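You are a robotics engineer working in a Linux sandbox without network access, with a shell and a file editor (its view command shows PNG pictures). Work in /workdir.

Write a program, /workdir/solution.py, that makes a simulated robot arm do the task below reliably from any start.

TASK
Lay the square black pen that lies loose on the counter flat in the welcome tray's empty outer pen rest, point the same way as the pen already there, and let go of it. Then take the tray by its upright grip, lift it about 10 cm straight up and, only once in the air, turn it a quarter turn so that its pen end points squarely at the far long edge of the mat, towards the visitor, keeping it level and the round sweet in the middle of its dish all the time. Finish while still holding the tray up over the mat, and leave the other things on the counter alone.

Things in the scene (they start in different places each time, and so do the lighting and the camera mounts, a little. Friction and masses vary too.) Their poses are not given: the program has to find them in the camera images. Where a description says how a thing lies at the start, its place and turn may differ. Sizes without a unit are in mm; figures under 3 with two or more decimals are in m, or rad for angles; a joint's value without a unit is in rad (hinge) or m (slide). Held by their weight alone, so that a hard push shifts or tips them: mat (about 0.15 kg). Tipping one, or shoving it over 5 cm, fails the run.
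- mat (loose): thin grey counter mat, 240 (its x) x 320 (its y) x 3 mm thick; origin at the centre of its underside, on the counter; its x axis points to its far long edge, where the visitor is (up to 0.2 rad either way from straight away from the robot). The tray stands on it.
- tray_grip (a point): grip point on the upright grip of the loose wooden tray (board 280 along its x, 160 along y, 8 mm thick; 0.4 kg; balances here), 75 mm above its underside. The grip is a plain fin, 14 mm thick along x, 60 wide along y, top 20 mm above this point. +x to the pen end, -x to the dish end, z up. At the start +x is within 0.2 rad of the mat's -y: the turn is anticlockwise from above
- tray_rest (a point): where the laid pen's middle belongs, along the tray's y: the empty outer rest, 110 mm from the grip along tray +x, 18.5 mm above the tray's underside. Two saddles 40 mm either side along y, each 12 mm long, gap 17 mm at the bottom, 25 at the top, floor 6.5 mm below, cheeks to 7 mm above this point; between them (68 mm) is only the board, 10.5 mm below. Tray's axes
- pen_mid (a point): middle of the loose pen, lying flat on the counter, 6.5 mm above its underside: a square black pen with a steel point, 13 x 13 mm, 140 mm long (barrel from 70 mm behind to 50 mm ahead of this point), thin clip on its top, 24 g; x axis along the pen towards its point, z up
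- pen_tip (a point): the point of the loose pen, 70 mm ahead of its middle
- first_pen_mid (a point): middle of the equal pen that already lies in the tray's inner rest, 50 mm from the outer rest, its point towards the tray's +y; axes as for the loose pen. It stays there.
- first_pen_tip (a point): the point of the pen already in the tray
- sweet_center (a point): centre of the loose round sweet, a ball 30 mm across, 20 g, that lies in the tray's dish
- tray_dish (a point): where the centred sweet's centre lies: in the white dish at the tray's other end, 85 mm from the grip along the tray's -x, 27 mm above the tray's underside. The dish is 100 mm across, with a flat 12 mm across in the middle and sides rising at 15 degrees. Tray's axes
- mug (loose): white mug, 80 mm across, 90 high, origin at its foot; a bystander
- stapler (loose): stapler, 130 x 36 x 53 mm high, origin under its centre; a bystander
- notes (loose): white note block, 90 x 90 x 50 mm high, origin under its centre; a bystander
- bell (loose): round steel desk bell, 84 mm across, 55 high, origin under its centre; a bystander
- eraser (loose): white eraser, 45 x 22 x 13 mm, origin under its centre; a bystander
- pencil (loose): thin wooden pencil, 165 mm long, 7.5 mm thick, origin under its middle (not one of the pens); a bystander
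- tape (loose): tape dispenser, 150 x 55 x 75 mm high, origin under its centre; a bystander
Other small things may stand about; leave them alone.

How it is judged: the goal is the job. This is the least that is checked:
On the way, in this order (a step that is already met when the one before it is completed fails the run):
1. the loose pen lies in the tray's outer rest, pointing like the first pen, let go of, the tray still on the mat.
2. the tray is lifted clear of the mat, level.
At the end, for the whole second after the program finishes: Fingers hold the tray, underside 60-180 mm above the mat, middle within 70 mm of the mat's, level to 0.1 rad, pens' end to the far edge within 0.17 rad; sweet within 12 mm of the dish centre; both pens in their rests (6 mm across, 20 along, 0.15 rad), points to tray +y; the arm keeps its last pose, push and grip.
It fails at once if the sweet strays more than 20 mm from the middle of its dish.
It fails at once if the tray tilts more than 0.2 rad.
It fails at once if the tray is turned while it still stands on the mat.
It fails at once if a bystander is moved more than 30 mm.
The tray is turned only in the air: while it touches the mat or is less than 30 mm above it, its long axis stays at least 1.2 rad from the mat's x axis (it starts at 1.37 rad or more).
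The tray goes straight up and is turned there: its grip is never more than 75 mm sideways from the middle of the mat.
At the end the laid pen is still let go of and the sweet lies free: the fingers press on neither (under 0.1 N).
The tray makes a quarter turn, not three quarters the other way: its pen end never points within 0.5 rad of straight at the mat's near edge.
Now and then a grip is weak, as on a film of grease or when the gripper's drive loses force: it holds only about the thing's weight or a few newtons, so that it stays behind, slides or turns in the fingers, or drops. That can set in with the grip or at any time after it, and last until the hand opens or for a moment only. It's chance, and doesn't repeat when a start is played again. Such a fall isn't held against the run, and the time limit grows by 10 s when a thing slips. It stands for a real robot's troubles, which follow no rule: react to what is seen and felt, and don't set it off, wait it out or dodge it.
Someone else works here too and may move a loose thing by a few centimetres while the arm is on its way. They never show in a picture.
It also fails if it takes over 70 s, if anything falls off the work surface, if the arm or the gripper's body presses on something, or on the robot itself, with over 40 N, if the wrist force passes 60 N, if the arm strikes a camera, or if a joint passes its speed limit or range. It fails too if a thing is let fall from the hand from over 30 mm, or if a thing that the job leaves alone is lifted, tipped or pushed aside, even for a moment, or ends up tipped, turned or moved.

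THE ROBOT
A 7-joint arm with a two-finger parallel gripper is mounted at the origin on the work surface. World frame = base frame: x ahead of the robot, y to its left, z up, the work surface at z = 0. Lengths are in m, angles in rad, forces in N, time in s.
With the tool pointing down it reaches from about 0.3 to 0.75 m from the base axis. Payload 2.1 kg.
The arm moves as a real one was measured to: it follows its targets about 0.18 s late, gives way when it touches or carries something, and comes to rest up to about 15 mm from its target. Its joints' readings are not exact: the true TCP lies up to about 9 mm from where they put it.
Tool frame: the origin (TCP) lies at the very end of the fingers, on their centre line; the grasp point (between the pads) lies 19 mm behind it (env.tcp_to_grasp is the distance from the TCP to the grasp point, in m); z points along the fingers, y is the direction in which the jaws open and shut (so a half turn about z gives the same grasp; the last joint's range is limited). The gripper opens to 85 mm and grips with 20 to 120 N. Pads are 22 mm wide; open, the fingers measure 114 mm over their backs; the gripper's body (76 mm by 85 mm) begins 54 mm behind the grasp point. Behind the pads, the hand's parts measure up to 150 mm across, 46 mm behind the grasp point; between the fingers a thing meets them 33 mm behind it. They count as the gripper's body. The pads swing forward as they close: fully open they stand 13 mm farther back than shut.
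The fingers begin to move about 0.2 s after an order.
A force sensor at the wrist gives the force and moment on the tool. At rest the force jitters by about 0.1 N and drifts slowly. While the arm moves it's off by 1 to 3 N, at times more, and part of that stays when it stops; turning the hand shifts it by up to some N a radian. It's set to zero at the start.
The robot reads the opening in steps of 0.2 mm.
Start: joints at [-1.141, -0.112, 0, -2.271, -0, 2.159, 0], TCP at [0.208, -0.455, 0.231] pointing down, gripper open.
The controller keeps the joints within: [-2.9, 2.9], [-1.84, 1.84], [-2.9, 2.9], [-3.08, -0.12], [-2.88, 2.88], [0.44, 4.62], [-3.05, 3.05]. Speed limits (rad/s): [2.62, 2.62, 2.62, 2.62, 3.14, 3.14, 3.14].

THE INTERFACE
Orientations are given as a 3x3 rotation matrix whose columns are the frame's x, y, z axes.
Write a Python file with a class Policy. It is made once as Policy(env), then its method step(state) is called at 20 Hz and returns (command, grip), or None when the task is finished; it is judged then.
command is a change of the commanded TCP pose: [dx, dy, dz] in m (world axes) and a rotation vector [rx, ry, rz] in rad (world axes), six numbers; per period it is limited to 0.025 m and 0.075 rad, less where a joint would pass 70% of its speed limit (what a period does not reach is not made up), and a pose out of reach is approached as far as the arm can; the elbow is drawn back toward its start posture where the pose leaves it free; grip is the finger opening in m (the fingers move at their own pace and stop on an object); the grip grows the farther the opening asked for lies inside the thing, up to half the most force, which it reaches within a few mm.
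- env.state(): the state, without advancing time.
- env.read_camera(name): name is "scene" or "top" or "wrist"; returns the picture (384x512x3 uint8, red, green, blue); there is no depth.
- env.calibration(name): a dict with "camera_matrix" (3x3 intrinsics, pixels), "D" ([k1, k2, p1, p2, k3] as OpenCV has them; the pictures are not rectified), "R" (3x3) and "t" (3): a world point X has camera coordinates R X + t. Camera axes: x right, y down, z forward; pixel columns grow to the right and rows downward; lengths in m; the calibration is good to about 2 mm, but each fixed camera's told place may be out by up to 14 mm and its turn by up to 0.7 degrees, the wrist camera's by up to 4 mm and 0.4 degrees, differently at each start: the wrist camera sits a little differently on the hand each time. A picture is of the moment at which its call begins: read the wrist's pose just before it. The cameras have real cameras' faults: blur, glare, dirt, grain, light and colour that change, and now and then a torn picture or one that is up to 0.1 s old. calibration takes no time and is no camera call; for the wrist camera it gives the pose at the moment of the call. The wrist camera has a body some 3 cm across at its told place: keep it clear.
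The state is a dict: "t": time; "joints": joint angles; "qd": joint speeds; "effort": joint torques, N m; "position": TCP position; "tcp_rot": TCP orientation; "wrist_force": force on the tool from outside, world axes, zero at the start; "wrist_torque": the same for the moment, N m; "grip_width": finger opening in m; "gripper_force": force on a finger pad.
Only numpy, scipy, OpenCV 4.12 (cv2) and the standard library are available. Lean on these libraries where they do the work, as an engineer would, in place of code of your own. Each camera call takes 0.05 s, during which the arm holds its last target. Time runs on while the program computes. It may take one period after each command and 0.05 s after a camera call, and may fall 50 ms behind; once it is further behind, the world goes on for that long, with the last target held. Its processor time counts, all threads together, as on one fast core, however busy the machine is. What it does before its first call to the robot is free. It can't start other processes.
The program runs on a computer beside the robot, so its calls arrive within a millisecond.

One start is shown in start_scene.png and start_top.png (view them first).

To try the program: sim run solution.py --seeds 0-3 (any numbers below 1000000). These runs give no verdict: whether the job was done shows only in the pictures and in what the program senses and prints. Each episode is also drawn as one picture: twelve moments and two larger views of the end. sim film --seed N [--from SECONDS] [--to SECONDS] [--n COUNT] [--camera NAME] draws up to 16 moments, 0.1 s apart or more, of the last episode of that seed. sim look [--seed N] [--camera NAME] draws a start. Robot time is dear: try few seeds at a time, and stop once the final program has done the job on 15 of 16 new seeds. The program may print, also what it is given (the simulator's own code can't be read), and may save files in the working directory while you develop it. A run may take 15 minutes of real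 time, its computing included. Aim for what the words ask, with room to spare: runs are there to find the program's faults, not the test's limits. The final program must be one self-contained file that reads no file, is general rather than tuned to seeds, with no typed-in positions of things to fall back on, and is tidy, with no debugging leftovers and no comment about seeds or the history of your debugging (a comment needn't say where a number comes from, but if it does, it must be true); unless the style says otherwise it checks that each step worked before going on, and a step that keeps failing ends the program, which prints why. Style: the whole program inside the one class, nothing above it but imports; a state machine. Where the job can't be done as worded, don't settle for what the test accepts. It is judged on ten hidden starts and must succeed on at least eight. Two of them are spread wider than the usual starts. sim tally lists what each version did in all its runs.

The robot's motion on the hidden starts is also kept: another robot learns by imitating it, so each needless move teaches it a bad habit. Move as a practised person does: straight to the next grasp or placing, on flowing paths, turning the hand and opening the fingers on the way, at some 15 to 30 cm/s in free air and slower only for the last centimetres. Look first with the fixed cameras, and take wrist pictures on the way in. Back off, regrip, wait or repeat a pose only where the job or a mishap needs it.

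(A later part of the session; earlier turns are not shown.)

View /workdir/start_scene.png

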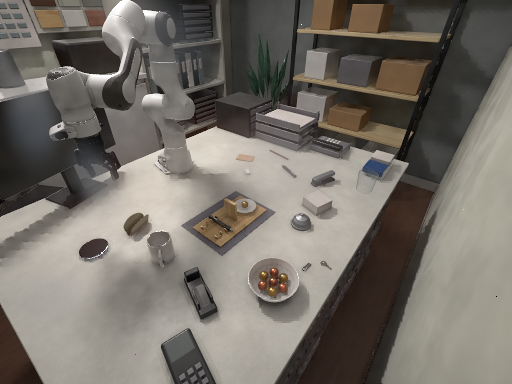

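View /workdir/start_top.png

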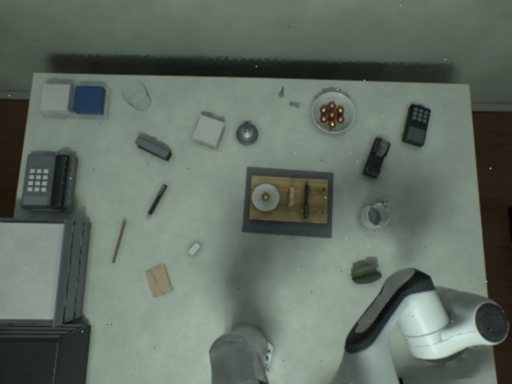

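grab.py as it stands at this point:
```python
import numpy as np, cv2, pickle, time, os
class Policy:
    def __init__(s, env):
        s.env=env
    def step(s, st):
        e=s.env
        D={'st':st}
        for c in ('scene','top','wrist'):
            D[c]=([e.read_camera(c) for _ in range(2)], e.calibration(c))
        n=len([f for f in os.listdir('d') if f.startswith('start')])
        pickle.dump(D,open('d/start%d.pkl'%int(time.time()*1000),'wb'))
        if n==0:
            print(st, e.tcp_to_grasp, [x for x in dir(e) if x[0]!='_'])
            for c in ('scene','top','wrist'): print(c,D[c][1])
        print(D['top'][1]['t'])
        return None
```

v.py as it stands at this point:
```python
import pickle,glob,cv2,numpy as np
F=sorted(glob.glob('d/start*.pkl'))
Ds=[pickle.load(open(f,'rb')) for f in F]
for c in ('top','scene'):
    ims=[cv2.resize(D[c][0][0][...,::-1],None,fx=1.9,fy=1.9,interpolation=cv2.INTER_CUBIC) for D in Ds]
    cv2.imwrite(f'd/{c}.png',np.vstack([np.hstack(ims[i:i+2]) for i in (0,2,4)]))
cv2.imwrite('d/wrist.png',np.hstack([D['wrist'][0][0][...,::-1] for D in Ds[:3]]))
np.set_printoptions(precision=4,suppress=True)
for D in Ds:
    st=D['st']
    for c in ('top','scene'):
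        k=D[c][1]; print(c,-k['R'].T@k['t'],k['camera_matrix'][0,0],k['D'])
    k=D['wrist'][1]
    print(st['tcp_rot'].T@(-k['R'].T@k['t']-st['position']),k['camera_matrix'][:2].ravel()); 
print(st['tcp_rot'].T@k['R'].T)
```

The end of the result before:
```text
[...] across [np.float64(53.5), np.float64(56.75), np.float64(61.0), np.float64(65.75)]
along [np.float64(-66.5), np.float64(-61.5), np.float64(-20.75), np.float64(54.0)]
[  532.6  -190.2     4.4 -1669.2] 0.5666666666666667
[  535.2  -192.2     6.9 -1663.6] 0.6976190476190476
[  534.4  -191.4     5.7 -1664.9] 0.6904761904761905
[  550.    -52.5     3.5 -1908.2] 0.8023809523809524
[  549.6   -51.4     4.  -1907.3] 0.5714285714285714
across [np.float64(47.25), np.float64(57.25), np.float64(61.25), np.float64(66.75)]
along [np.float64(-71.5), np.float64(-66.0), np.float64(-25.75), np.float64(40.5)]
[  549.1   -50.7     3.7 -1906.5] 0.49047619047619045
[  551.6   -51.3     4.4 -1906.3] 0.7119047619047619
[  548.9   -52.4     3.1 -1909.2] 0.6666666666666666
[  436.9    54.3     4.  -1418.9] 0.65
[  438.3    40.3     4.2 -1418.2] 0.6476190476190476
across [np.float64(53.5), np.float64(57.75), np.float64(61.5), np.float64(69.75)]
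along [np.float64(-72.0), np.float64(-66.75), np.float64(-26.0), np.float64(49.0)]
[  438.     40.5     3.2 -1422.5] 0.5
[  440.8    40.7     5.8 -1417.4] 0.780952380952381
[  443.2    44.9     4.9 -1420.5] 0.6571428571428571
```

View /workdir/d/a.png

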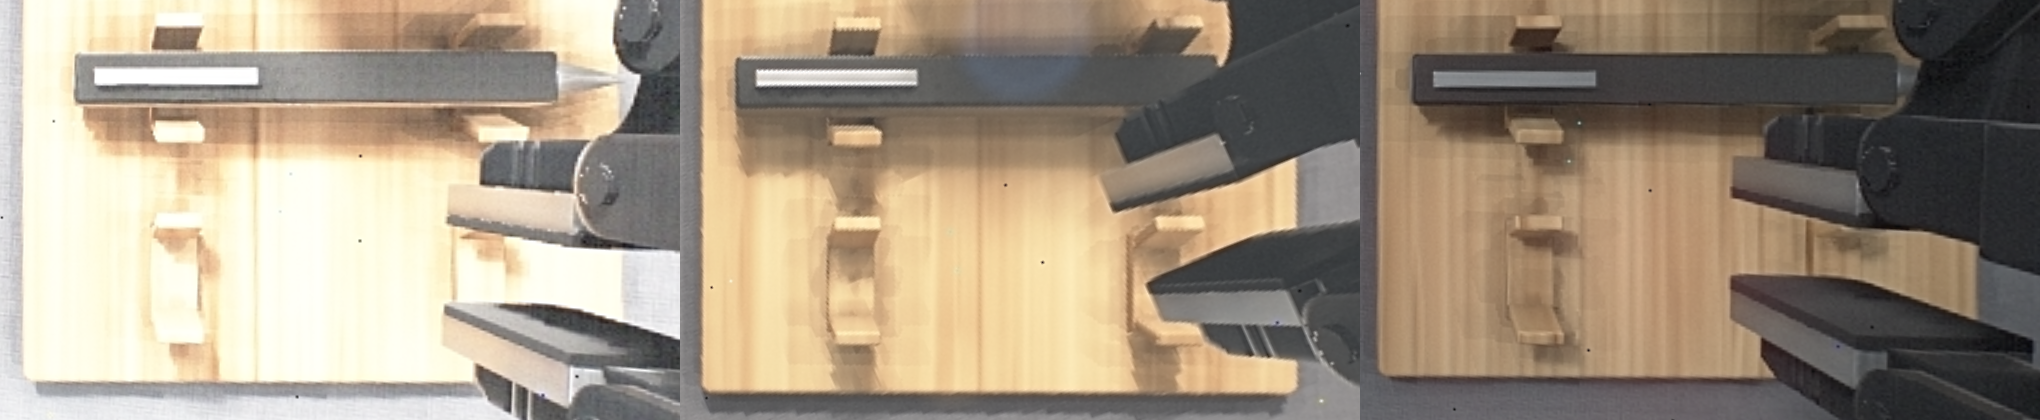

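```bash
cd /workdir; cat > solution.py <<'E'
from collections import deque
from types import SimpleNamespace

import cv2
import numpy as np
from scipy.ndimage import gaussian_filter1d
from scipy.spatial.transform import Rotation


class Policy:
    """Lays the loose pen in the tray's outer rest, then lifts the tray and turns it.

    A state machine: each state is a generator that yields once per control period and
    returns the next state, or None when the program ends.

    A pose is [x, y, z, yaw, pitch]. The hand points down, and its yaw is the heading of
    the tool's x axis. The "hand frame" is the tool frame with z turned upwards.
    """

    PERIOD = 0.05
    LAG = 0.22              # how late the arm follows the reference
    SPEED = 0.28
    TURN_RATE = 1.3
    WRIST_RANGE = 2.96      # usable range of the last joint
    TRIES = 4

    MAT_TOP = 0.003
    PEN_HALF = 0.0065
    PEN_HOLD = np.array([-0.003, 0.0, -0.0035])     # TCP in the pen's frame
    REST = np.array([0.110, 0.0, 0.0185])           # this and the next four: tray's frame
    INNER_REST = np.array([0.060, 0.0, 0.0185])
    DISH = np.array([-0.085, 0.0, 0.027])
    FIN_HOLD = np.array([0.0, 0.0, 0.054])
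    FIN_TOP = 0.095
    LIFT = 0.103
    PEN_OPENING = 0.036
    FIN_OPENING = 0.040

    def __init__(self, env):
        self.env = env
        self.now = env.state()
        self.home = self.hand()
        self.ref = self.hand()
        self.velocity = np.zeros(4)
        self.trail = deque([np.r_[self.now["t"], self.ref]], maxlen=12)
        self.sent_position = self.now["position"].copy()
        self.sent_rotation = Rotation.from_matrix(self.now["tcp_rot"])
        self.trim = np.zeros(6)
        self.trimming = True
        self.dt = self.PERIOD
        self.grip = 0.085
        self.camera_shift = np.zeros(3)
        self.last_picture = -1.0
        self.failures = {}
        self.pen = self.tray = self.mat = self.held = None
        self.enter(self.survey)

    def step(self, state):
        self.now = state
        self.dt = np.clip(state["t"] - self.trail[-1][0], self.PERIOD, 2 * self.PERIOD)
        while self.running is not None:
            try:
                next(self.running)
                return self.command(), self.grip
            except StopIteration as finished:
                self.enter(finished.value)
        return None

    def enter(self, state):
        self.trimming = True
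        self.running = state() if state else None

    def retry(self, state, why):
        """The state to go on with after a failure; None if it has happened too often."""
        self.failures[why] = self.failures.get(why, 0) + 1
        if self.failures[why] >= self.TRIES:
            return self.give_up(why)
        print(f"{self.now['t']:.1f} s: {why}; trying again")
        return state

    def give_up(self, why):
        print(f"{self.now['t']:.1f} s: giving up: {why}")

    # ------------------------------------------------------------------ states

    def survey(self):
        """Find the tray, the mat and the pen from above, before moving."""
        self.calibrate_wrist()
        top = self.picture("top")
        self.tray = self.detect_tray(top)
        if self.tray is not None:
            self.mat = self.locate_mat(top, np.r_[self.tray[:2], 0.0, self.tray[3] + np.pi / 2, 0.0])
            self.pen = self.detect_pen(top)
            if self.pen is None:
                self.pen = self.detect_pen(self.picture("scene"))
        for name in ("tray", "mat", "pen"):
            if getattr(self, name) is None:
                yield from self.pause(0.3)
                return self.retry(self.survey, f"the fixed cameras do not show the {name}")
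        return self.reach_pen

    def reach_pen(self):
        """Swoop down astride the pen, following it with the wrist camera."""
        self.grip = self.PEN_OPENING
        sightings, misses = deque(maxlen=3), 0
        touch = self.touch_sensor()
        for _ in self.ticks(12.0):
            hand = self.hand()
            if self.distance(hand, self.pen) < 0.16 and self.picture_due():
                seen = self.locate_pen(self.picture("wrist"), self.pen, 0.06, 0.45)
                misses = misses + 1 if seen is None else 0
                if seen is not None:
                    self.pen = self.steady(sightings, seen)
            goal = np.r_[self.place(self.pen, self.PEN_HOLD), self.reachable(self.pen, self.pen[3])]
            if misses > 10:
                return self.retry(self.seek_pen, "the wrist camera does not show the pen")
            height = self.funnel(goal, 0.003, 0.2)
            if len(sightings) < 2:
                height = max(height, 0.12)
            self.glide(np.r_[goal[:2], height, goal[3]], floor=goal[2])
            if touch(hand[2] - goal[2]):
                self.halt(rise=0.002)
                if hand[2] - goal[2] > 0.009:
                    return self.retry(self.seek_pen, "the fingers met something above the pen")
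                return self.grasp_pen
            if hand[2] - goal[2] < 0.0015:
                return self.grasp_pen
            yield
        return self.retry(self.seek_pen, "the hand did not get to the pen")

    def grasp_pen(self):
        self.held = self.relative(np.r_[self.hand(), 0.0], self.pen) * [1, 0, 1, 0, 0]
        if not (yield from self.squeeze(0.12)):
            return self.retry(self.seek_pen, "the fingers did not close on the pen")
        return self.carry_pen

    def carry_pen(self):
        """Carry the pen in an arc over the tray's grip and lower it until it meets the saddles."""
        start = self.hand()
        sightings, grips, misses = deque(maxlen=3), deque([self.held], maxlen=3), 0
        touch = self.touch_sensor()
        for _ in self.ticks(14.0):
            hand = self.hand()
            near = self.distance(hand, self.place(self.tray, self.REST)) < 0.14
            if hand[2] > start[2] + 0.01 and self.picture_due(0.2 if near else 0.4):
                view = self.picture("wrist")
                held = self.locate_held_pen(view)
                misses = misses + 1 if held is None else 0
                if held is not None:
                    self.held = self.steady(grips, held)
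                seen = self.locate_tray(view) if near else None
                if seen is not None:
                    self.tray = self.steady(sightings, seen)
            if not self.holding():
                self.pen = np.r_[hand[:2], self.PEN_HALF, hand[3], 0.0]
                return self.retry(self.seek_pen, "the pen slipped out of the fingers")
            goal = np.r_[self.place(self.tray, self.REST - [0.0, self.held[0], self.held[2]]),
                         self.tray[3] + np.pi / 2]
            height = self.funnel(goal, 0.002, 0.125)
            if len(sightings) < 2:
                height = max(height, 0.12)
            clear = np.clip((self.ref[2] - start[2] - 0.03) / 0.04, 0.0, 1.0)
            self.glide(np.r_[goal[:2], height, goal[3]], floor=goal[2],
                       pace=1.0 if len(sightings) > 1 else clear)
            if touch(hand[2] - goal[2]) or hand[2] - goal[2] < 0.016:
                return self.seat_pen
            yield
        return self.give_up("the pen could not be lined up with its rest")

    def seat_pen(self):
        """Feel the way down the last centimetre."""
        goal = np.r_[self.place(self.tray, self.REST - [0.0, self.held[0], self.held[2]]),
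                     self.tray[3] + np.pi / 2]
        touch = self.touch_sensor()
        for _ in self.ticks(3.0):
            above = self.hand()[2] - goal[2]
            if touch(above) or above < -0.006:
                break
            self.glide(goal - [0.0, 0.0, 0.012, 0.0], floor=goal[2])
            yield
        self.halt()
        if above > 0.008:
            return self.retry(self.carry_pen, "the pen did not go down into its rest")
        yield from self.release()
        return self.reach_tray

    def seek_pen(self):
        """After a mishap: rise over the place where the pen was lost and look for it."""
        yield from self.release()
        yield from self.travel(np.r_[self.pen[:2], 0.19, self.ref[3]])
        for _ in range(2):
            seen = self.locate_pen(self.picture("wrist"), self.pen, 0.14, np.pi / 2)
            if seen is not None:
                self.pen = seen
                return self.reach_pen
            yield
        self.grip = 0.085
        yield from self.travel(self.home)
        return self.retry(self.survey, "the pen is not under the hand")

    def reach_tray(self):
        """Hop from the rest onto the tray's grip, checking the laid pen on the way."""
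        sightings, laid = deque(maxlen=3), deque(maxlen=3)
        touch = self.touch_sensor()
        over = self.distance(self.hand(), self.tray) < 0.012
        checked = over
        for _ in self.ticks(10.0):
            hand = self.hand()
            if hand[2] > 0.06 and self.picture_due():
                view = self.picture("wrist")
                seen = self.locate_tray(view)
                if seen is not None:
                    self.tray = self.steady(sightings, seen)
                    if not checked:
                        rest = np.r_[self.place(seen, self.REST), seen[3] + np.pi / 2, 0.0]
                        pen = self.locate_pen(view, rest, 0.03, 0.2)
                        checked = pen is not None and self.in_rest(self.relative(rest, pen))
                        laid.append(checked)
                        if len(laid) == laid.maxlen and not checked:
                            self.pen = rest
                            return self.retry(self.seek_pen, "the pen does not lie in its rest")
            goal = np.r_[self.place(self.tray, self.FIN_HOLD), self.tray[3] + np.pi / 2]
            top = self.tray[2] + self.FIN_TOP
            over = over or hand[2] > top - 0.02
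            if hand[2] > 0.05:
                self.grip = self.FIN_OPENING
            if over:
                height = self.funnel(np.r_[goal[:2], top, goal[3]], 0.005, 0.035)
                if height <= top + 1e-4 and checked:
                    height = goal[2]
                self.glide(np.r_[goal[:2], height, goal[3]], floor=goal[2] - 0.01)
            else:
                self.glide(np.r_[self.ref[:2], top + 0.035, self.ref[3]])
            if over and touch(hand[2] - top, 5.0):
                self.halt()
                yield from self.travel(np.r_[self.ref[:2], top + 0.05, self.ref[3]])
                return self.retry(self.reach_tray, "the fingers met the tray's grip")
            if over and hand[2] - goal[2] < 0.003 and self.distance(hand, goal) < 0.002:
                return self.grasp_tray
            yield
        return self.retry(self.reach_tray, "the hand did not get to the tray's grip")

    def grasp_tray(self):
        if not (yield from self.squeeze(0.06)):
            yield from self.release()
            yield from self.travel(self.ref + [0.0, 0.0, 0.09, 0.0])
            return self.retry(self.reach_tray, "the fingers did not close on the tray's grip")
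        return self.present_tray

    def present_tray(self):
        start = self.hand()
        goal = np.r_[self.ref[:2], start[2] + self.LIFT, self.mat[3] + np.pi / 2]
        for _ in self.ticks(8.0):
            hand = self.hand()
            if self.picture_due(0.4):
                self.picture("wrist")
            aloft = hand[2] - start[2] > 0.075
            self.glide(np.r_[goal[:3], goal[3] if aloft else self.ref[3]], gentle=True)
            if abs(hand[3] - goal[3]) < 0.015:
                break
            yield
        yield from self.pause(0.2)
        self.picture("wrist")
        return None

    # ------------------------------------------------------------------ motion

    def hand(self):
        """Measured [x, y, z, yaw] of the hand, with the yaw unwound by the joints."""
        axes, joints = self.now["tcp_rot"], self.now["joints"]
        wound = joints[0] + joints[2] - joints[6]
        return np.r_[self.now["position"], wound + self.wrap(np.arctan2(axes[1, 0], axes[0, 0]) - wound)]

    def reachable(self, position, yaw):
        """The hand's yaw nearest to the given heading that the last joint allows there."""
        bearing = np.arctan2(position[1], position[0])
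        return bearing + np.clip(self.wrap(yaw - bearing), -self.WRIST_RANGE, self.WRIST_RANGE)

    def ticks(self, seconds):
        end = self.now["t"] + seconds
        while self.now["t"] < end:
            yield

    def pause(self, seconds):
        self.velocity[:] = 0.0
        yield from self.ticks(seconds)

    def travel(self, goal):
        """Move to a pose in free air, gaining height first."""
        for _ in self.ticks(8.0):
            if np.linalg.norm((self.hand() - goal) * [1, 1, 1, 0.1]) < 0.015:
                break
            self.glide(goal, pace=float(self.ref[2] > min(goal[2] - 0.01, 0.11)))
            yield

    def funnel(self, goal, tolerance, cruise):
        """Height to aim for: the hand sinks towards the goal as it lines up with it."""
        hand = self.hand()
        gap = self.distance(hand, goal) + 0.06 * max(abs(hand[3] - goal[3]) - 0.025, 0.0)
        height = goal[2] + min(cruise, 0.5 * np.sqrt(max(gap - tolerance, 0.0)))
        return height if gap > 0.008 else min(height, self.ref[2])

    def glide(self, goal, floor=None, pace=1.0, gentle=False):
        """Advance the reference towards a goal with limited speed and acceleration.

        pace scales the sideways and turning speeds; the descent slows to a creep at floor.
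        """
        def braking(gap, deceleration, top):
            ease = 0.14 * deceleration
            return min(top, np.sqrt(2 * deceleration * abs(gap) + ease ** 2) - ease)

        speed, rate, push, spin = (0.15, 1.0, 0.3, 1.4) if gentle else (self.SPEED, self.TURN_RATE, 0.8, 4.0)
        gap = goal - self.ref
        span = np.linalg.norm(gap[:2]) + 1e-9
        heading = gap[:2] / span
        radius = np.linalg.norm(self.ref[:2])
        outward = self.ref[:2] / radius
        # Long moves bow outwards, away from the robot's base.
        heading = heading + 0.6 * ((np.linalg.norm(goal[:2]) - radius) / span - heading @ outward) * outward
        heading /= np.linalg.norm(heading) + 1e-9
        duration = max(span / speed, abs(gap[3]) / rate)
        sink = speed if floor is None or gap[2] > 0 else min(speed, 0.03 + 4.0 * max(self.ref[2] - floor, 0.0))
        wanted = np.r_[pace * heading * braking(span, 0.7 * push, min(speed, 1.3 * span / duration)),
                       np.sign(gap[2]) * braking(gap[2], 0.7 * push, sink),
                       pace * np.sign(gap[3]) * braking(gap[3], 0.7 * spin, min(rate, 1.3 * abs(gap[3]) / duration))]
        most = np.array([push, push, push, spin]) * self.dt
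        self.velocity += np.clip(wanted - self.velocity, -most, most)
        self.ref = self.ref + self.velocity * self.dt

    def halt(self, rise=0.0):
        """Stop, and take the reference back to the height at which the hand really is."""
        self.velocity[:] = 0.0
        self.ref[2] = self.now["position"][2] + rise
        for past in self.trail:
            past[3] = self.ref[2]

    def command(self):
        """The step to the reference, plus an integral trim against friction and sag."""
        self.trail.append(np.r_[self.now["t"], self.ref])
        trail = np.array(self.trail)
        if self.trimming:
            due = np.array([np.interp(self.now["t"] - self.LAG, trail[:, 0], axis) for axis in trail.T[1:]])
            twist = self.pointing_down(due[3]) * Rotation.from_matrix(self.now["tcp_rot"]).inv()
            error = np.r_[due[:3] - self.now["position"], twist.as_rotvec()]
            lead = np.abs(self.ref - due)
            across = np.linalg.norm(lead[:2]) / 0.012
            haste = np.array([across, across, lead[2] / 0.008, across, across, lead[3] / 0.03])
            self.trim += 2.5 * self.dt * error / (1 + haste ** 2)
            most = np.array([0.03, 0.03, 0.02, 0.08, 0.08, 0.2])
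            self.trim = np.clip(self.trim, -most, most)
        move = self.ref[:3] + self.trim[:3] - self.sent_position
        aim = Rotation.from_rotvec(self.trim[3:]) * self.pointing_down(self.ref[3])
        turn = (aim * self.sent_rotation.inv()).as_rotvec()
        x, y = self.sent_position[:2]
        last_joint = (x * move[1] - y * move[0]) / (x * x + y * y) - turn[2]
        move /= max(1.0, np.linalg.norm(move) / 0.024, abs(last_joint) / 0.1)
        turn /= max(1.0, np.linalg.norm(turn) / 0.074, abs(last_joint) / 0.1)
        self.sent_position += move
        self.sent_rotation = Rotation.from_rotvec(turn) * self.sent_rotation
        return np.r_[move, turn]

    def touch_sensor(self):
        """A test for contact from below; it takes its zero while the hand is still clear."""
        free = deque([self.now["wrist_force"][2]], maxlen=12)

        def touched(clearance, threshold=2.5):
            force = self.now["wrist_force"][2]
            if clearance > 0.012:
                free.append(force)
            return force - np.median(free) > (threshold if clearance < 0.025 else 8.0)
        return touched

    def squeeze(self, speed):
        """Close the fingers at the given speed; returns whether they hold something."""
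        widths = deque(maxlen=3)
        for _ in self.ticks(2.0):
            self.velocity[:] = 0.0
            self.trimming = False
            self.grip = self.grip - speed * self.dt if self.grip > 0.013 else 0.0
            widths.append(self.now["grip_width"])
            if self.grip == 0.0 and widths[0] < 0.02 and np.ptp(widths) < 0.0005:
                break
            yield
        return self.holding()

    def holding(self):
        return 0.009 < self.now["grip_width"] < 0.02

    def release(self):
        self.grip = self.PEN_OPENING
        self.velocity[:] = 0.0
        self.trimming = False
        for _ in self.ticks(1.0):
            if self.now["grip_width"] > 0.018:
                break
            yield
        self.trimming = True

    # ---------------------------------------------------------------- geometry

    @staticmethod
    def wrap(angle):
        return (angle + np.pi) % (2 * np.pi) - np.pi

    @staticmethod
    def distance(a, b):
        return np.hypot(a[0] - b[0], a[1] - b[1])

    @staticmethod
    def pointing_down(yaw):
        return Rotation.from_euler("ZX", [yaw, np.pi])

    @staticmethod
    def axes(pose):
        return Rotation.from_euler("ZY", pose[3:5]).as_matrix()

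    def place(self, pose, points):
        return points @ self.axes(pose).T + pose[:3]

    def relative(self, frame, pose):
        return np.r_[(pose[:3] - frame[:3]) @ self.axes(frame), self.wrap(pose[3] - frame[3]), pose[4]]

    @staticmethod
    def in_rest(offset):
        return bool(np.all(np.abs(offset[:4]) < [0.017, 0.0055, 0.009, 0.12]))

    @staticmethod
    def grid(xs, ys, z):
        x, y = np.meshgrid(xs, ys, indexing="ij")
        return np.stack([x, y, np.full_like(x, z)], axis=-1)

    def steady(self, sightings, pose):
        """Median of the latest sightings, which outvotes a torn or stale picture."""
        if sightings and abs(self.wrap(pose[3] - sightings[-1][3])) > 1.0:
            sightings.clear()
        sightings.append(pose)
        poses = np.array(sightings)
        poses[:, 3] = pose[3] + self.wrap(poses[:, 3] - pose[3])
        return np.median(poses, axis=0)

    @staticmethod
    def outline(back, front, half_width, top, bright, bottom=None, eye=None):
        """Edges (start, end, direction of the brighter side) of a box: two sides, two ends.

        If bottom is given, a face that the eye can see is outlined by its lower edge.
        """
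        sign = -1.0 if bright else 1.0
        inset = min(0.005, 0.35 * half_width)
        edges = []
        for side in (1, -1):
            z = bottom if bottom is not None and side * eye[1] > half_width else top
            y = side * half_width
            edges.append([(back + inset, y, z), (front - inset, y, z), (0, side * sign, 0)])
        for side, x in ((1, front), (-1, back)):
            z = bottom if bottom is not None and side * (eye[0] - x) > 0 else top
            edges.append([(x, inset - half_width, z), (x, half_width - inset, z), (side * sign, 0, 0)])
        return np.array(edges)

    def pen_edges(self, view, pose):
        """The dark barrel's four edges, then the bright clip's four."""
        eye = (-view.R.T @ view.t - pose[:3]) @ self.axes(pose)
        half = self.PEN_HALF
        return np.vstack([self.outline(-0.070, 0.050, half, half, False, -half, eye),
                          self.outline(-0.065, -0.025, 0.002, half + 0.0015, True)])

    # ------------------------------------------------------------------ vision

    def picture_due(self, interval=0.2):
        return self.now["t"] - self.last_picture > interval - 0.01

    def picture(self, name):
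        """A picture as log intensities, with its calibration and a mask of usable pixels."""
        state, told = self.env.state(), self.env.calibration(name)
        image = cv2.GaussianBlur(self.env.read_camera(name), (3, 3), 0.6)
        view = SimpleNamespace(log=cv2.log(image.astype(np.float32) + 12.0), R=told["R"], t=told["t"],
                               K=told["camera_matrix"], D=told["D"], state=state,
                               usable=np.ones(image.shape[:2], np.uint8))
        if name == "wrist":
            self.last_picture = state["t"]
            view.t = view.t + view.R @ self.hand_axes(state) @ self.camera_shift
            self.mask_fingers(view)
        return view

    @staticmethod
    def hand_axes(state):
        return state["tcp_rot"] * [1, -1, -1]

    def from_hand(self, view):
        """The same picture, calibrated in the hand frame and with nothing masked."""
        return SimpleNamespace(log=view.log, K=view.K, D=view.D, usable=np.ones_like(view.usable),
                               R=view.R @ self.hand_axes(view.state),
                               t=view.t + view.R @ view.state["position"])

    def mask_fingers(self, view):
        half = view.state["grip_width"] / 2
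        tips = self.project(self.from_hand(view), np.array([[-0.011, -half, -0.002], [-0.011, half, -0.002]]))
        left = [(7, -7), (-27, -7), (-70, 42), (-125, 48), (-260, 130), (-260, 200), (-25, 200), (9, 55)]
        right = [(-7, -7), (40, -7), (58, 45), (115, 48), (270, 160), (-50, 200), (-35, 105), (-10, 55)]
        for tip, shape in zip(tips, (left, right)):
            cv2.fillPoly(view.usable, [np.int32(tip + shape)], 0)
        view.usable[-35:] = 0

    @staticmethod
    def project(view, points):
        seen = points @ view.R.T + view.t
        flat = seen[..., :2] / np.maximum(seen[..., 2:], 1e-3)
        r2 = np.sum(flat ** 2, axis=-1, keepdims=True)
        return flat * (1 + view.D[0] * r2 + view.D[1] * r2 ** 2) * np.diag(view.K)[:2] + view.K[:2, 2]

    @staticmethod
    def sample(image, pixels, border=cv2.BORDER_REPLICATE):
        return cv2.remap(image, pixels.astype(np.float32), None, cv2.INTER_LINEAR, borderMode=border)

    def search(self, view, channel, edges, guess, reach, turns, cell):
        """The pose near a guess at which the picture best shows the edges, on a coarse grid."""
        slack = int(reach / cell)
        ends = np.round(edges[:, :2, :2] / cell).astype(int)
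        extent = np.abs(ends).max(axis=(0, 1)) + 2
        rows, columns = extent + slack
        radius = int(np.hypot(rows, columns))
        steps = np.arange(-radius, radius + 1) * cell
        pixels = self.project(view, self.grid(steps + guess[0], steps + guess[1], guess[2] + edges[:, 0, 2].max()))
        plan = self.sample(channel, pixels)
        usable = cv2.erode(self.sample(view.usable, pixels, cv2.BORDER_CONSTANT), None).astype(np.float32)
        plan = np.dstack([plan, usable])
        best, found = -1.0, guess
        for yaw in guess[3] + turns:
            turn = self.axes(np.r_[0, 0, 0, yaw, 0])[:2, :2]
            swapped = turn[::-1, ::-1]
            warp = np.c_[swapped, radius - swapped @ [columns, rows]]
            level, usable = cv2.split(cv2.warpAffine(plan, warp, (2 * columns + 1, 2 * rows + 1),
                                                     flags=cv2.INTER_LINEAR | cv2.WARP_INVERSE_MAP))
            slopes = [cv2.Sobel(level, cv2.CV_32F, axis, 1 - axis, scale=0.25) * usable for axis in (0, 1)]
            score = 0.0
            for (start, end), normal in zip(ends, edges[:, 2]):
                axis = int(abs(normal[1]))
                length = end - start + 1
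                summed = cv2.boxFilter(np.clip(float(normal[axis]) * slopes[axis], -0.05, 0.15), -1,
                                       (int(length[1]), int(length[0])), anchor=(0, 0), normalize=False)
                row, column = start + extent
                score = score + summed[row:row + 2 * slack + 1, column:column + 2 * slack + 1] / length.max() ** 0.5
            _, peak, _, (column, row) = cv2.minMaxLoc(score)
            if peak > best:
                best = peak
                found = np.r_[guess[:2] + turn @ [row - slack, column - slack] * cell, guess[2], yaw, 0.0]
        return found

    def fit(self, view, channel, edges, pose, freedom, radii, count=24):
        """Fit the edges to the picture to a fraction of a pixel, ignoring outliers.

        freedom says how far each part of the pose may be off, and radii how many pixels to
        look around in each round. Returns the pose and, per edge, the share of it found.
        """
        counts = np.clip(np.linalg.norm(edges[:, 1] - edges[:, 0], axis=1) / 0.0007, 3, count).astype(int)
        points = np.vstack([np.linspace(start, end, n) for (start, end, _), n in zip(edges, counts)])
        owner = np.repeat(np.arange(len(edges)), counts)
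        along = (edges[:, 1] - edges[:, 0])[owner]
        free = np.flatnonzero(freedom)
        stiffness = 1.0 / np.array(freedom)[free]
        prior, pose = pose, pose.copy()
        channel = np.ascontiguousarray(channel)
        for radius in radii:
            pixels = self.project(view, self.place(pose, points))
            normal = (self.project(view, self.place(pose, points + 0.01 * along)) - pixels)[:, ::-1] * [1, -1]
            brighter = self.project(view, self.place(pose, points + 0.001 * edges[owner, 2])) - pixels
            normal *= (np.sign(np.sum(normal * brighter, axis=1)) / np.linalg.norm(normal, axis=1))[:, None]
            offsets = np.arange(-radius - 1, radius + 1.1, 0.25)
            profile = self.sample(channel, pixels[:, None] + offsets[:, None] * normal[:, None])
            slope = 4 * gaussian_filter1d(profile, 3, axis=1, order=1, mode="nearest")
            shift = offsets[slope.argmax(axis=1)]
            valid = (slope.max(axis=1) > 0.015) & (self.sample(view.usable, pixels[None], cv2.BORDER_CONSTANT)[0] > 0)
            jacobian = np.stack([np.sum((self.project(view, self.place(pose + nudge, points)) - pixels) * normal, axis=1)
                                 for nudge in 1e-4 * np.eye(5)[free]], axis=1) / 1e-4
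            weight = valid / np.sqrt(1 + (2 * shift / radius) ** 2)
            for _ in range(6):
                change = np.linalg.lstsq(np.vstack([jacobian * weight[:, None], np.diag(stiffness)]),
                                         np.r_[shift * weight, (prior - pose)[free] * stiffness], rcond=None)[0]
                residual = shift - jacobian @ change
                weight = valid / np.sqrt(1 + (residual / 0.7) ** 2)
            pose[free] += change
        return pose, np.bincount(owner, valid & (np.abs(residual) < 1.5)) / counts

    def calibrate_wrist(self):
        """Correct the wrist camera's told place by where it sees the wide open pads."""
        edges = []
        for side in (1, -1):
            y = side * 0.043
            edges += [[(-0.007, y, 0.013), (0.007, y, 0.013), (0, -side, 0)],
                      [(-0.011, y + side * 0.0012, 0.0138), (-0.011, y + side * 0.0057, 0.0138), (-1, 0, 0)],
                      [(0.0097, y, 0.018), (0.0097, y, 0.033), (0, -side, 0)]]
        view = self.from_hand(self.picture("wrist"))
        pose, found = self.fit(view, view.log.mean(axis=2), np.array(edges), np.zeros(5),
                               [0.01, 0.01, 0.01, 0, 0], [16, 10, 5, 3], count=12)
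        if found.mean() > 0.6 and np.linalg.norm(pose[:3]) < 0.008:
            self.camera_shift += pose[:3]

    def detect_tray(self, view):
        """Find the wooden board anywhere on the counter by its colour and size."""
        plane = self.grid(np.arange(0.15, 0.9, 0.004), np.arange(-0.7, 0.7, 0.004), 0.011)
        warmth = self.sample(cv2.blur(view.log[..., 0] - view.log[..., 2], (3, 3)), self.project(view, plane))
        wood = cv2.morphologyEx(np.uint8(warmth > np.median(warmth) + 0.15), cv2.MORPH_OPEN, np.ones((2, 2)))
        wood = cv2.morphologyEx(wood, cv2.MORPH_CLOSE, np.ones((9, 9)))
        candidates = []
        for contour in cv2.findContours(wood, cv2.RETR_LIST, cv2.CHAIN_APPROX_SIMPLE)[0]:
            centre, size, _ = cv2.minAreaRect(np.float32(plane[contour[:, 0, 1], contour[:, 0, 0], :2]))
            candidates.append((abs(max(size) - 0.28) + abs(min(size) - 0.16), centre))
        for _, centre in sorted(candidates)[:2]:
            tray = self.locate_tray(view, np.r_[centre, self.MAT_TOP, -np.pi / 2, 0.0], 0.7, rise=0.0)
            if tray is not None:
                return tray
        return None

    def locate_tray(self, view, guess=None, swing=0.2, rise=0.003):
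        edges = self.outline(-0.14, 0.14, 0.08, 0.008, True)
        warmth = cv2.blur(view.log[..., 0] - view.log[..., 2], (3, 3))
        pose = self.search(view, warmth, edges, self.tray if guess is None else guess, 0.06,
                           np.arange(-swing, swing + 0.01, 0.04), 0.004)
        pose, found = self.fit(view, view.log[..., 0] + warmth, edges, pose, [0.02, 0.02, rise, 0.1, 0],
                               [8, 4, 3] if rise else [2, 2], count=50)
        return pose if found[:2].max() > 0.25 and found[2:].max() > 0.3 else None

    def locate_mat(self, view, guess):
        edges = self.outline(-0.12, 0.12, 0.16, self.MAT_TOP, False)
        blue = np.ascontiguousarray(view.log[..., 2])
        pose = self.search(view, blue, edges, guess, 0.06, np.arange(-0.32, 0.33, 0.04), 0.004)
        pose, found = self.fit(view, blue, edges, pose, [0.02, 0.02, 0, 0.1, 0], [3, 2], count=50)
        return pose if found.sum() > 1.0 else None

    def detect_pen(self, view):
        """Find the loose pen anywhere on the counter: a narrow dark bar that is not brown."""
        plane = self.grid(np.arange(0.1, 0.85, 0.003), np.arange(-0.7, 0.7, 0.003), 0.008)
        plan = self.sample(view.log, self.project(view, plane))
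        counter = np.median(plan[::4, ::4], axis=(0, 1))
        thin = cv2.morphologyEx(cv2.GaussianBlur(plan[..., 0], (0, 0), 0.7), cv2.MORPH_BLACKHAT,
                                cv2.getStructuringElement(cv2.MORPH_ELLIPSE, (11, 11)))
        along, across = np.arange(-55, 56) * 0.002, np.arange(-14, 15) * 0.002
        best, found = 0.1, None
        for threshold in (0.13, 0.2, 0.3, 0.5):
            for contour in cv2.findContours(np.uint8(thin > threshold), cv2.RETR_LIST, cv2.CHAIN_APPROX_NONE)[0]:
                points = np.float32(plane[contour[:, 0, 1], contour[:, 0, 0], :2])
                centre, size, _ = cv2.minAreaRect(points)
                if not (0.09 < max(size) < 0.18 and min(size) < 0.04):
                    continue
                dx, dy = cv2.fitLine(points, cv2.DIST_L2, 0, 0.01, 0.01).ravel()[:2]
                pose = np.r_[centre, self.PEN_HALF, np.arctan2(dy, dx), 0.0]
                strip = self.sample(view.log, self.project(view, self.place(pose, self.grid(along, across, 0.002))))
                likeness = self.pen_likeness(strip - counter, along, across)
                if likeness > best:
                    best, found = likeness, (pose, strip)
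        return None if found is None else self.orient_pen(*found, along, across)

    @staticmethod
    def pen_likeness(strip, along, across):
        """How well a strip of log colour, relative to the counter's, matches the pen."""
        grey, warmth = strip.mean(axis=2), strip[..., 0] - strip[..., 2]
        middle = np.abs(along) < 0.05
        core = np.ix_(middle, np.abs(across) < 0.005)
        flanks = [np.ix_(middle, side * across > 0.017) for side in (1, -1)]
        bar = cv2.GaussianBlur(np.outer(np.abs(along) < 0.063, np.abs(across) < 0.0075) * 1.0, (0, 0), 1.5)
        shape = -np.corrcoef(bar.ravel(), grey.ravel())[0, 1]
        brown = np.median(warmth[core]) - np.mean([np.median(warmth[flank]) for flank in flanks])
        tint = max(abs(np.median(warmth[flank])) for flank in flanks)
        profile = grey[middle].mean(axis=0)
        dark = profile < (profile.min() + profile.max()) / 2
        width = dark.sum() * (across[1] - across[0])
        return shape - 2 * max(brown - 0.06, 0) - 2 * max(tint - 0.1, 0) - 20 * max(width - 0.022, 0) - 0.4

    def orient_pen(self, pose, strip, along, across):
        """Tell the pen's ends apart: it is paler at the clip and fades out at the point."""
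        light = np.exp(strip.mean(axis=2))
        beside = np.maximum(light[:, across < -0.019].mean(axis=1), light[:, across > 0.019].mean(axis=1))
        darkness = 1 - light[:, np.abs(across) < 0.007].mean(axis=1) / np.polyval(np.polyfit(along, beside, 1), along)
        fits = []
        for sense in (1, -1):
            for middle in np.arange(-0.024, 0.025, 0.002):
                x = sense * (along - middle)
                barrel = (x > -0.069) & (x < 0.051)
                model = barrel + 0.35 * ((x > 0.051) & (x < 0.073)) - 0.12 * ((x > -0.063) & (x < -0.027))
                basis = gaussian_filter1d(np.c_[model, barrel * x, np.ones_like(x)], 1.5, axis=0)
                fits.append((np.linalg.lstsq(basis, darkness, rcond=None)[1][0], sense, middle))
        _, sense, middle = min(fits)
        return np.r_[self.place(pose, np.array([middle, 0.0, 0.0])), pose[3] + (sense < 0) * np.pi, 0.0]

    def locate_pen(self, view, guess, reach, swing):
        """The loose pen's pose near a guess, from a wrist picture; None if it is not there."""
        first = self.grid([-0.012, 0.012], [-0.08, 0.08], 0.004).reshape(-1, 3) + self.INNER_REST
        if self.distance(guess, self.tray) < 0.25:
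            cv2.fillConvexPoly(view.usable, cv2.convexHull(np.int32(self.project(view, self.place(self.tray, first)))), 0)
        grey = view.log.mean(axis=2)
        turns = np.arange(-swing, swing + 0.01, 0.05)
        flat = np.vstack([self.outline(-0.070, 0.050, self.PEN_HALF, self.PEN_HALF, False),
                          self.outline(-0.065, -0.025, 0.002, self.PEN_HALF, True)])
        pose = self.search(view, grey, flat, guess, reach, np.r_[turns, turns + np.pi], 0.0022)
        pose, found = self.fit(view, grey, self.pen_edges(view, pose), pose, [0.02, 0.02, 0.004, 0.2, 0], [4, 3, 2])
        self.found = found
        return pose if found[:2].mean() > 0.4 and found[3] > 0.4 else None

    def locate_held_pen(self, view):
        """The pen's pose in the hand frame; None if it is not where it was."""
        view = self.from_hand(view)
        edges = self.pen_edges(view, self.held)
        edges[:2, 1, 0] = -0.018
        pose, found = self.fit(view, view.log.mean(axis=2), np.delete(edges, 2, axis=0), self.held,
                               [0.01, 0.002, 0.0005, 0.02, 0.05], [8, 4, 2])
        self.found = found
        return pose if found[:3].mean() > 0.5 else None
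E
cat > mkdev.py <<'E'
src=open('solution.py').read().replace('class Policy:','class Base:')
src+='''
import pickle,time,traceback
class Spy:
    def __init__(s,e): s.e=e; s.pics=[]
    def state(s): return s.e.state()
    def calibration(s,n): return s.e.calibration(n)
    def read_camera(s,n):
        st,k=s.e.state(),s.e.calibration(n); im=s.e.read_camera(n); s.pics.append((n,im,k,st)); return im
class Policy(Base):
    def __init__(s,env):
        s.ev=[]; s.key='%05d'%(int(abs(env.calibration('top')['t'][1])*1e8)%100000); print('KEY',s.key)
        s.f=open('d/run%s.pkl'%s.key,'wb'); s.seq=[]
        super().__init__(Spy(env))
        for n in dir(Base):
            if n.startswith(('locate_','detect_','measure_')): setattr(s,n,s.wr(n,getattr(s,n)))
    def wr(s,n,f):
        def g(*a,**k):
            t=time.process_time(); r=f(*a,**k); s.ev.append((n,r,getattr(s,'lastfound',None),time.process_time()-t)); return r
        return g
    def fit(s,*a,**k):
        r=super().fit(*a,**k); s.lastfound=r[1]; return r
    def enter(s,st):
        s.name=st.__name__ if st else 'end'; s.seq.append('%s@%.1f'%(s.name,s.now['t'])); super().enter(st)
    def step(s,st):
        r=super().step(st)
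        pickle.dump(dict(st=st,name=s.name,ref=s.ref.copy(),trim=s.trim.copy(),hand=s.hand(),grip=s.grip,ev=s.ev,pics=s.env.pics,pen=s.pen,tray=s.tray,mat=s.mat,held=s.held,shift=s.camera_shift),s.f); s.f.flush()
        s.ev=[]; s.env.pics=[]
        if r is None: print(' '.join(s.seq))
        return r
'''
open('dev.py','w').write(src)
E
cat > lg.py <<'E'
import pickle,sys,numpy as np,cv2
np.set_printoptions(precision=1,suppress=True,linewidth=220)
def load(key):
    f=open('d/run%s.pkl'%key,'rb');L=[]
    while True:
        try:L.append(pickle.load(f))
        except Exception:return L
if __name__=='__main__':
    L=load(sys.argv[1]); a,b,n=[float(x) for x in sys.argv[2:5]]
    ims=[]
    for i,r in enumerate(L):
        st=r['st']
        if not a<=st['t']<=b: continue
        if i%n==0: print('%.2f'%st['t'],r['name'],r['hand']*1e3,'ref-',(r['ref']-r['hand'])*1e3,'tilt',st['tcp_rot'][:2,2]*1e3,'F',st['wrist_force'],'w%.1f g%.0f'%(st['grip_width']*1e3,st['gripper_force']))
        for e in r['ev']: print('      %.2f'%st['t'],e[0],None if e[1] is None else np.array(e[1])*1e3,e[2],'%.0fms'%(e[3]*1e3))
        for p in r['pics']: ims.append(cv2.putText(p[1][...,::-1].copy(),'%.2f'%st['t'],(5,25),0,.8,(0,0,255),2))
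    ims=[ims[int(i)] for i in np.linspace(0,len(ims)-1,12)]
    cv2.imwrite('d/a.png',cv2.resize(np.vstack([np.hstack(ims[i:i+4]) for i in (0,4,8)]),None,fx=.8,fy=.8,interpolation=cv2.INTER_AREA))
E
cat > t5.py <<'E'
import pickle,glob,time,numpy as np
from solution import Policy
np.set_printoptions(precision=3,suppress=True,linewidth=200)
class E:
    def __init__(s,D): s.D=D
    def state(s): return s.D['st']
    def calibration(s,n): return s.D[n][1]
    def read_camera(s,n): return s.D[n][0][0]
T=np.radians([0,0,180,-90,200,-90,0,110,-40,-70,-70,20,90,-35,-100,20,-100,-20])
for f,tr in zip(sorted(glob.glob('d/start*.pkl')),T):
    p=Policy(E(pickle.load(open(f,'rb')))); sc=[]; o=p.pen_likeness
    def g(*a): r=o(*a); sc.append(r); return r
    p.pen_likeness=g
    t=time.process_time(); list(p.survey()); t=time.process_time()-t
    print(p.camera_shift*1e3,p.tray[[0,1,3]],p.mat[[0,1,3]],p.pen[[0,1,3]],'%.2f'%np.cos(p.pen[3]-tr),np.sort(sc)[::-1][:7].round(2),'%.2f'%t)
E
python3 t5.py
```

```text
[-0.41   0.654  1.534] [ 0.515 -0.157 -1.673] [ 0.523 -0.156  0.036] [ 0.483  0.37  -0.088] 1.00 [0.53 0.53 0.53 0.53 0.41 0.41 0.41] 0.10
[2.074 1.866 1.185] [ 0.536 -0.183 -1.68 ] [ 0.529 -0.189 -0.202] [ 0.428  0.256 -0.27 ] 0.96 [0.48 0.46 0.33 0.32 0.31 0.3  0.06] 0.10
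[ 2.96   0.963 -1.087] [ 0.555 -0.046 -1.913] [ 0.552 -0.049 -0.167] [0.599 0.32  3.255] 0.99 [0.53 0.53 0.53 0.52 0.27 0.27 0.26] 0.09
[ 1.576 -2.186  0.408] [ 0.419  0.064 -1.428] [0.423 0.066 0.179] [0.402 0.37  4.457] 0.97 [0.53 0.53 0.52 0.51 0.33 0.32 0.32] 0.09
[-2.941  1.456 -2.128] [ 0.557 -0.117 -1.846] [ 0.566 -0.116 -0.095] [0.635 0.273 3.723] 0.97 [0.53 0.53 0.52 0.2  0.12 0.1  0.01] 0.09
[-0.719  0.541 -3.419] [ 0.528 -0.121 -1.878] [ 0.527 -0.119 -0.176] [ 0.482  0.426 -1.475] 1.00 [0.56 0.56 0.56 0.55 0.34 0.34 0.34] 0.09
[0.134 1.729 2.499] [ 0.533 -0.129 -1.681] [ 0.523 -0.131 -0.045] [ 0.595  0.173 -0.09 ] 1.00 [0.57 0.56 0.56 0.56 0.33 0.32 0.32] 0.09
[0.028 2.06  0.419] [ 0.511 -0.048 -1.3  ] [ 0.507 -0.057  0.105] [0.598 0.339 2.029] 0.99 [0.57 0.56 0.56 0.56 0.38 0.37 0.32] 0.10
[ 0.922 -0.903  0.219] [ 0.561 -0.142 -1.511] [ 0.554 -0.14   0.112] [ 0.497  0.332 -0.656] 1.00 [0.5  0.49 0.48 0.38 0.38 0.36 0.33] 0.08
[ 0.172 -0.536  0.58 ] [ 0.619 -0.065 -1.55 ] [ 0.621 -0.072 -0.104] [ 0.463  0.304 -1.275] 1.00 [0.51 0.51 0.51 0.51 0.39 0.39 0.39] 0.08
[ 3.046  1.602 -1.686] [ 0.41  -0.195 -1.9  ] [ 0.416 -0.205 -0.185] [ 0.455  0.281 -1.136] 1.00 [ 0.48  0.48  0.4   0.26 -0.09 -0.12 -0.18] 0.08
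[ 2.255 -1.988 -1.926] [ 0.552 -0.182 -1.58 ] [ 0.553 -0.175 -0.145] [0.522 0.341 0.338] 1.00 [0.56 0.56 0.56 0.56 0.34 0.34 0.33] 0.09
[-1.466  0.187  2.338] [ 0.619 -0.133 -1.86 ] [ 0.622 -0.127 -0.136] [0.479 0.387 1.66 ] 1.00 [0.54 0.54 0.53 0.47 0.46 0.45 0.43] 0.10
[0.056 2.512 1.326] [ 0.584 -0.042 -1.864] [ 0.592 -0.051 -0.096] [ 0.502  0.359 -0.631] 1.00 [0.51 0.51 0.5  0.22 0.2  0.1  0.07] 0.09
[1.663 1.446 0.351] [ 0.517 -0.101 -1.332] [ 0.514 -0.102  0.152] [0.555 0.234 4.501] 1.00 [0.54 0.53 0.53 0.53 0.48 0.48 0.48] 0.09
[-0.736 -3.102  2.131] [ 0.638  0.046 -1.813] [ 0.638  0.054 -0.18 ] [0.487 0.394 0.372] 1.00 [0.49 0.49 0.47 0.47 0.46 0.42 0.36] 0.09
[ 2.091 -0.265  1.758] [ 0.459 -0.191 -1.492] [ 0.457 -0.181 -0.063] [0.485 0.355 4.523] 1.00 [0.56 0.55 0.55 0.55 0.46 0.42 0.42] 0.09
[-2.57  -0.188  1.961] [ 0.539 -0.234 -1.579] [ 0.544 -0.232 -0.054] [ 0.51   0.289 -0.421] 1.00 [0.55 0.55 0.55 0.55 0.46 0.46 0.45] 0.09
```

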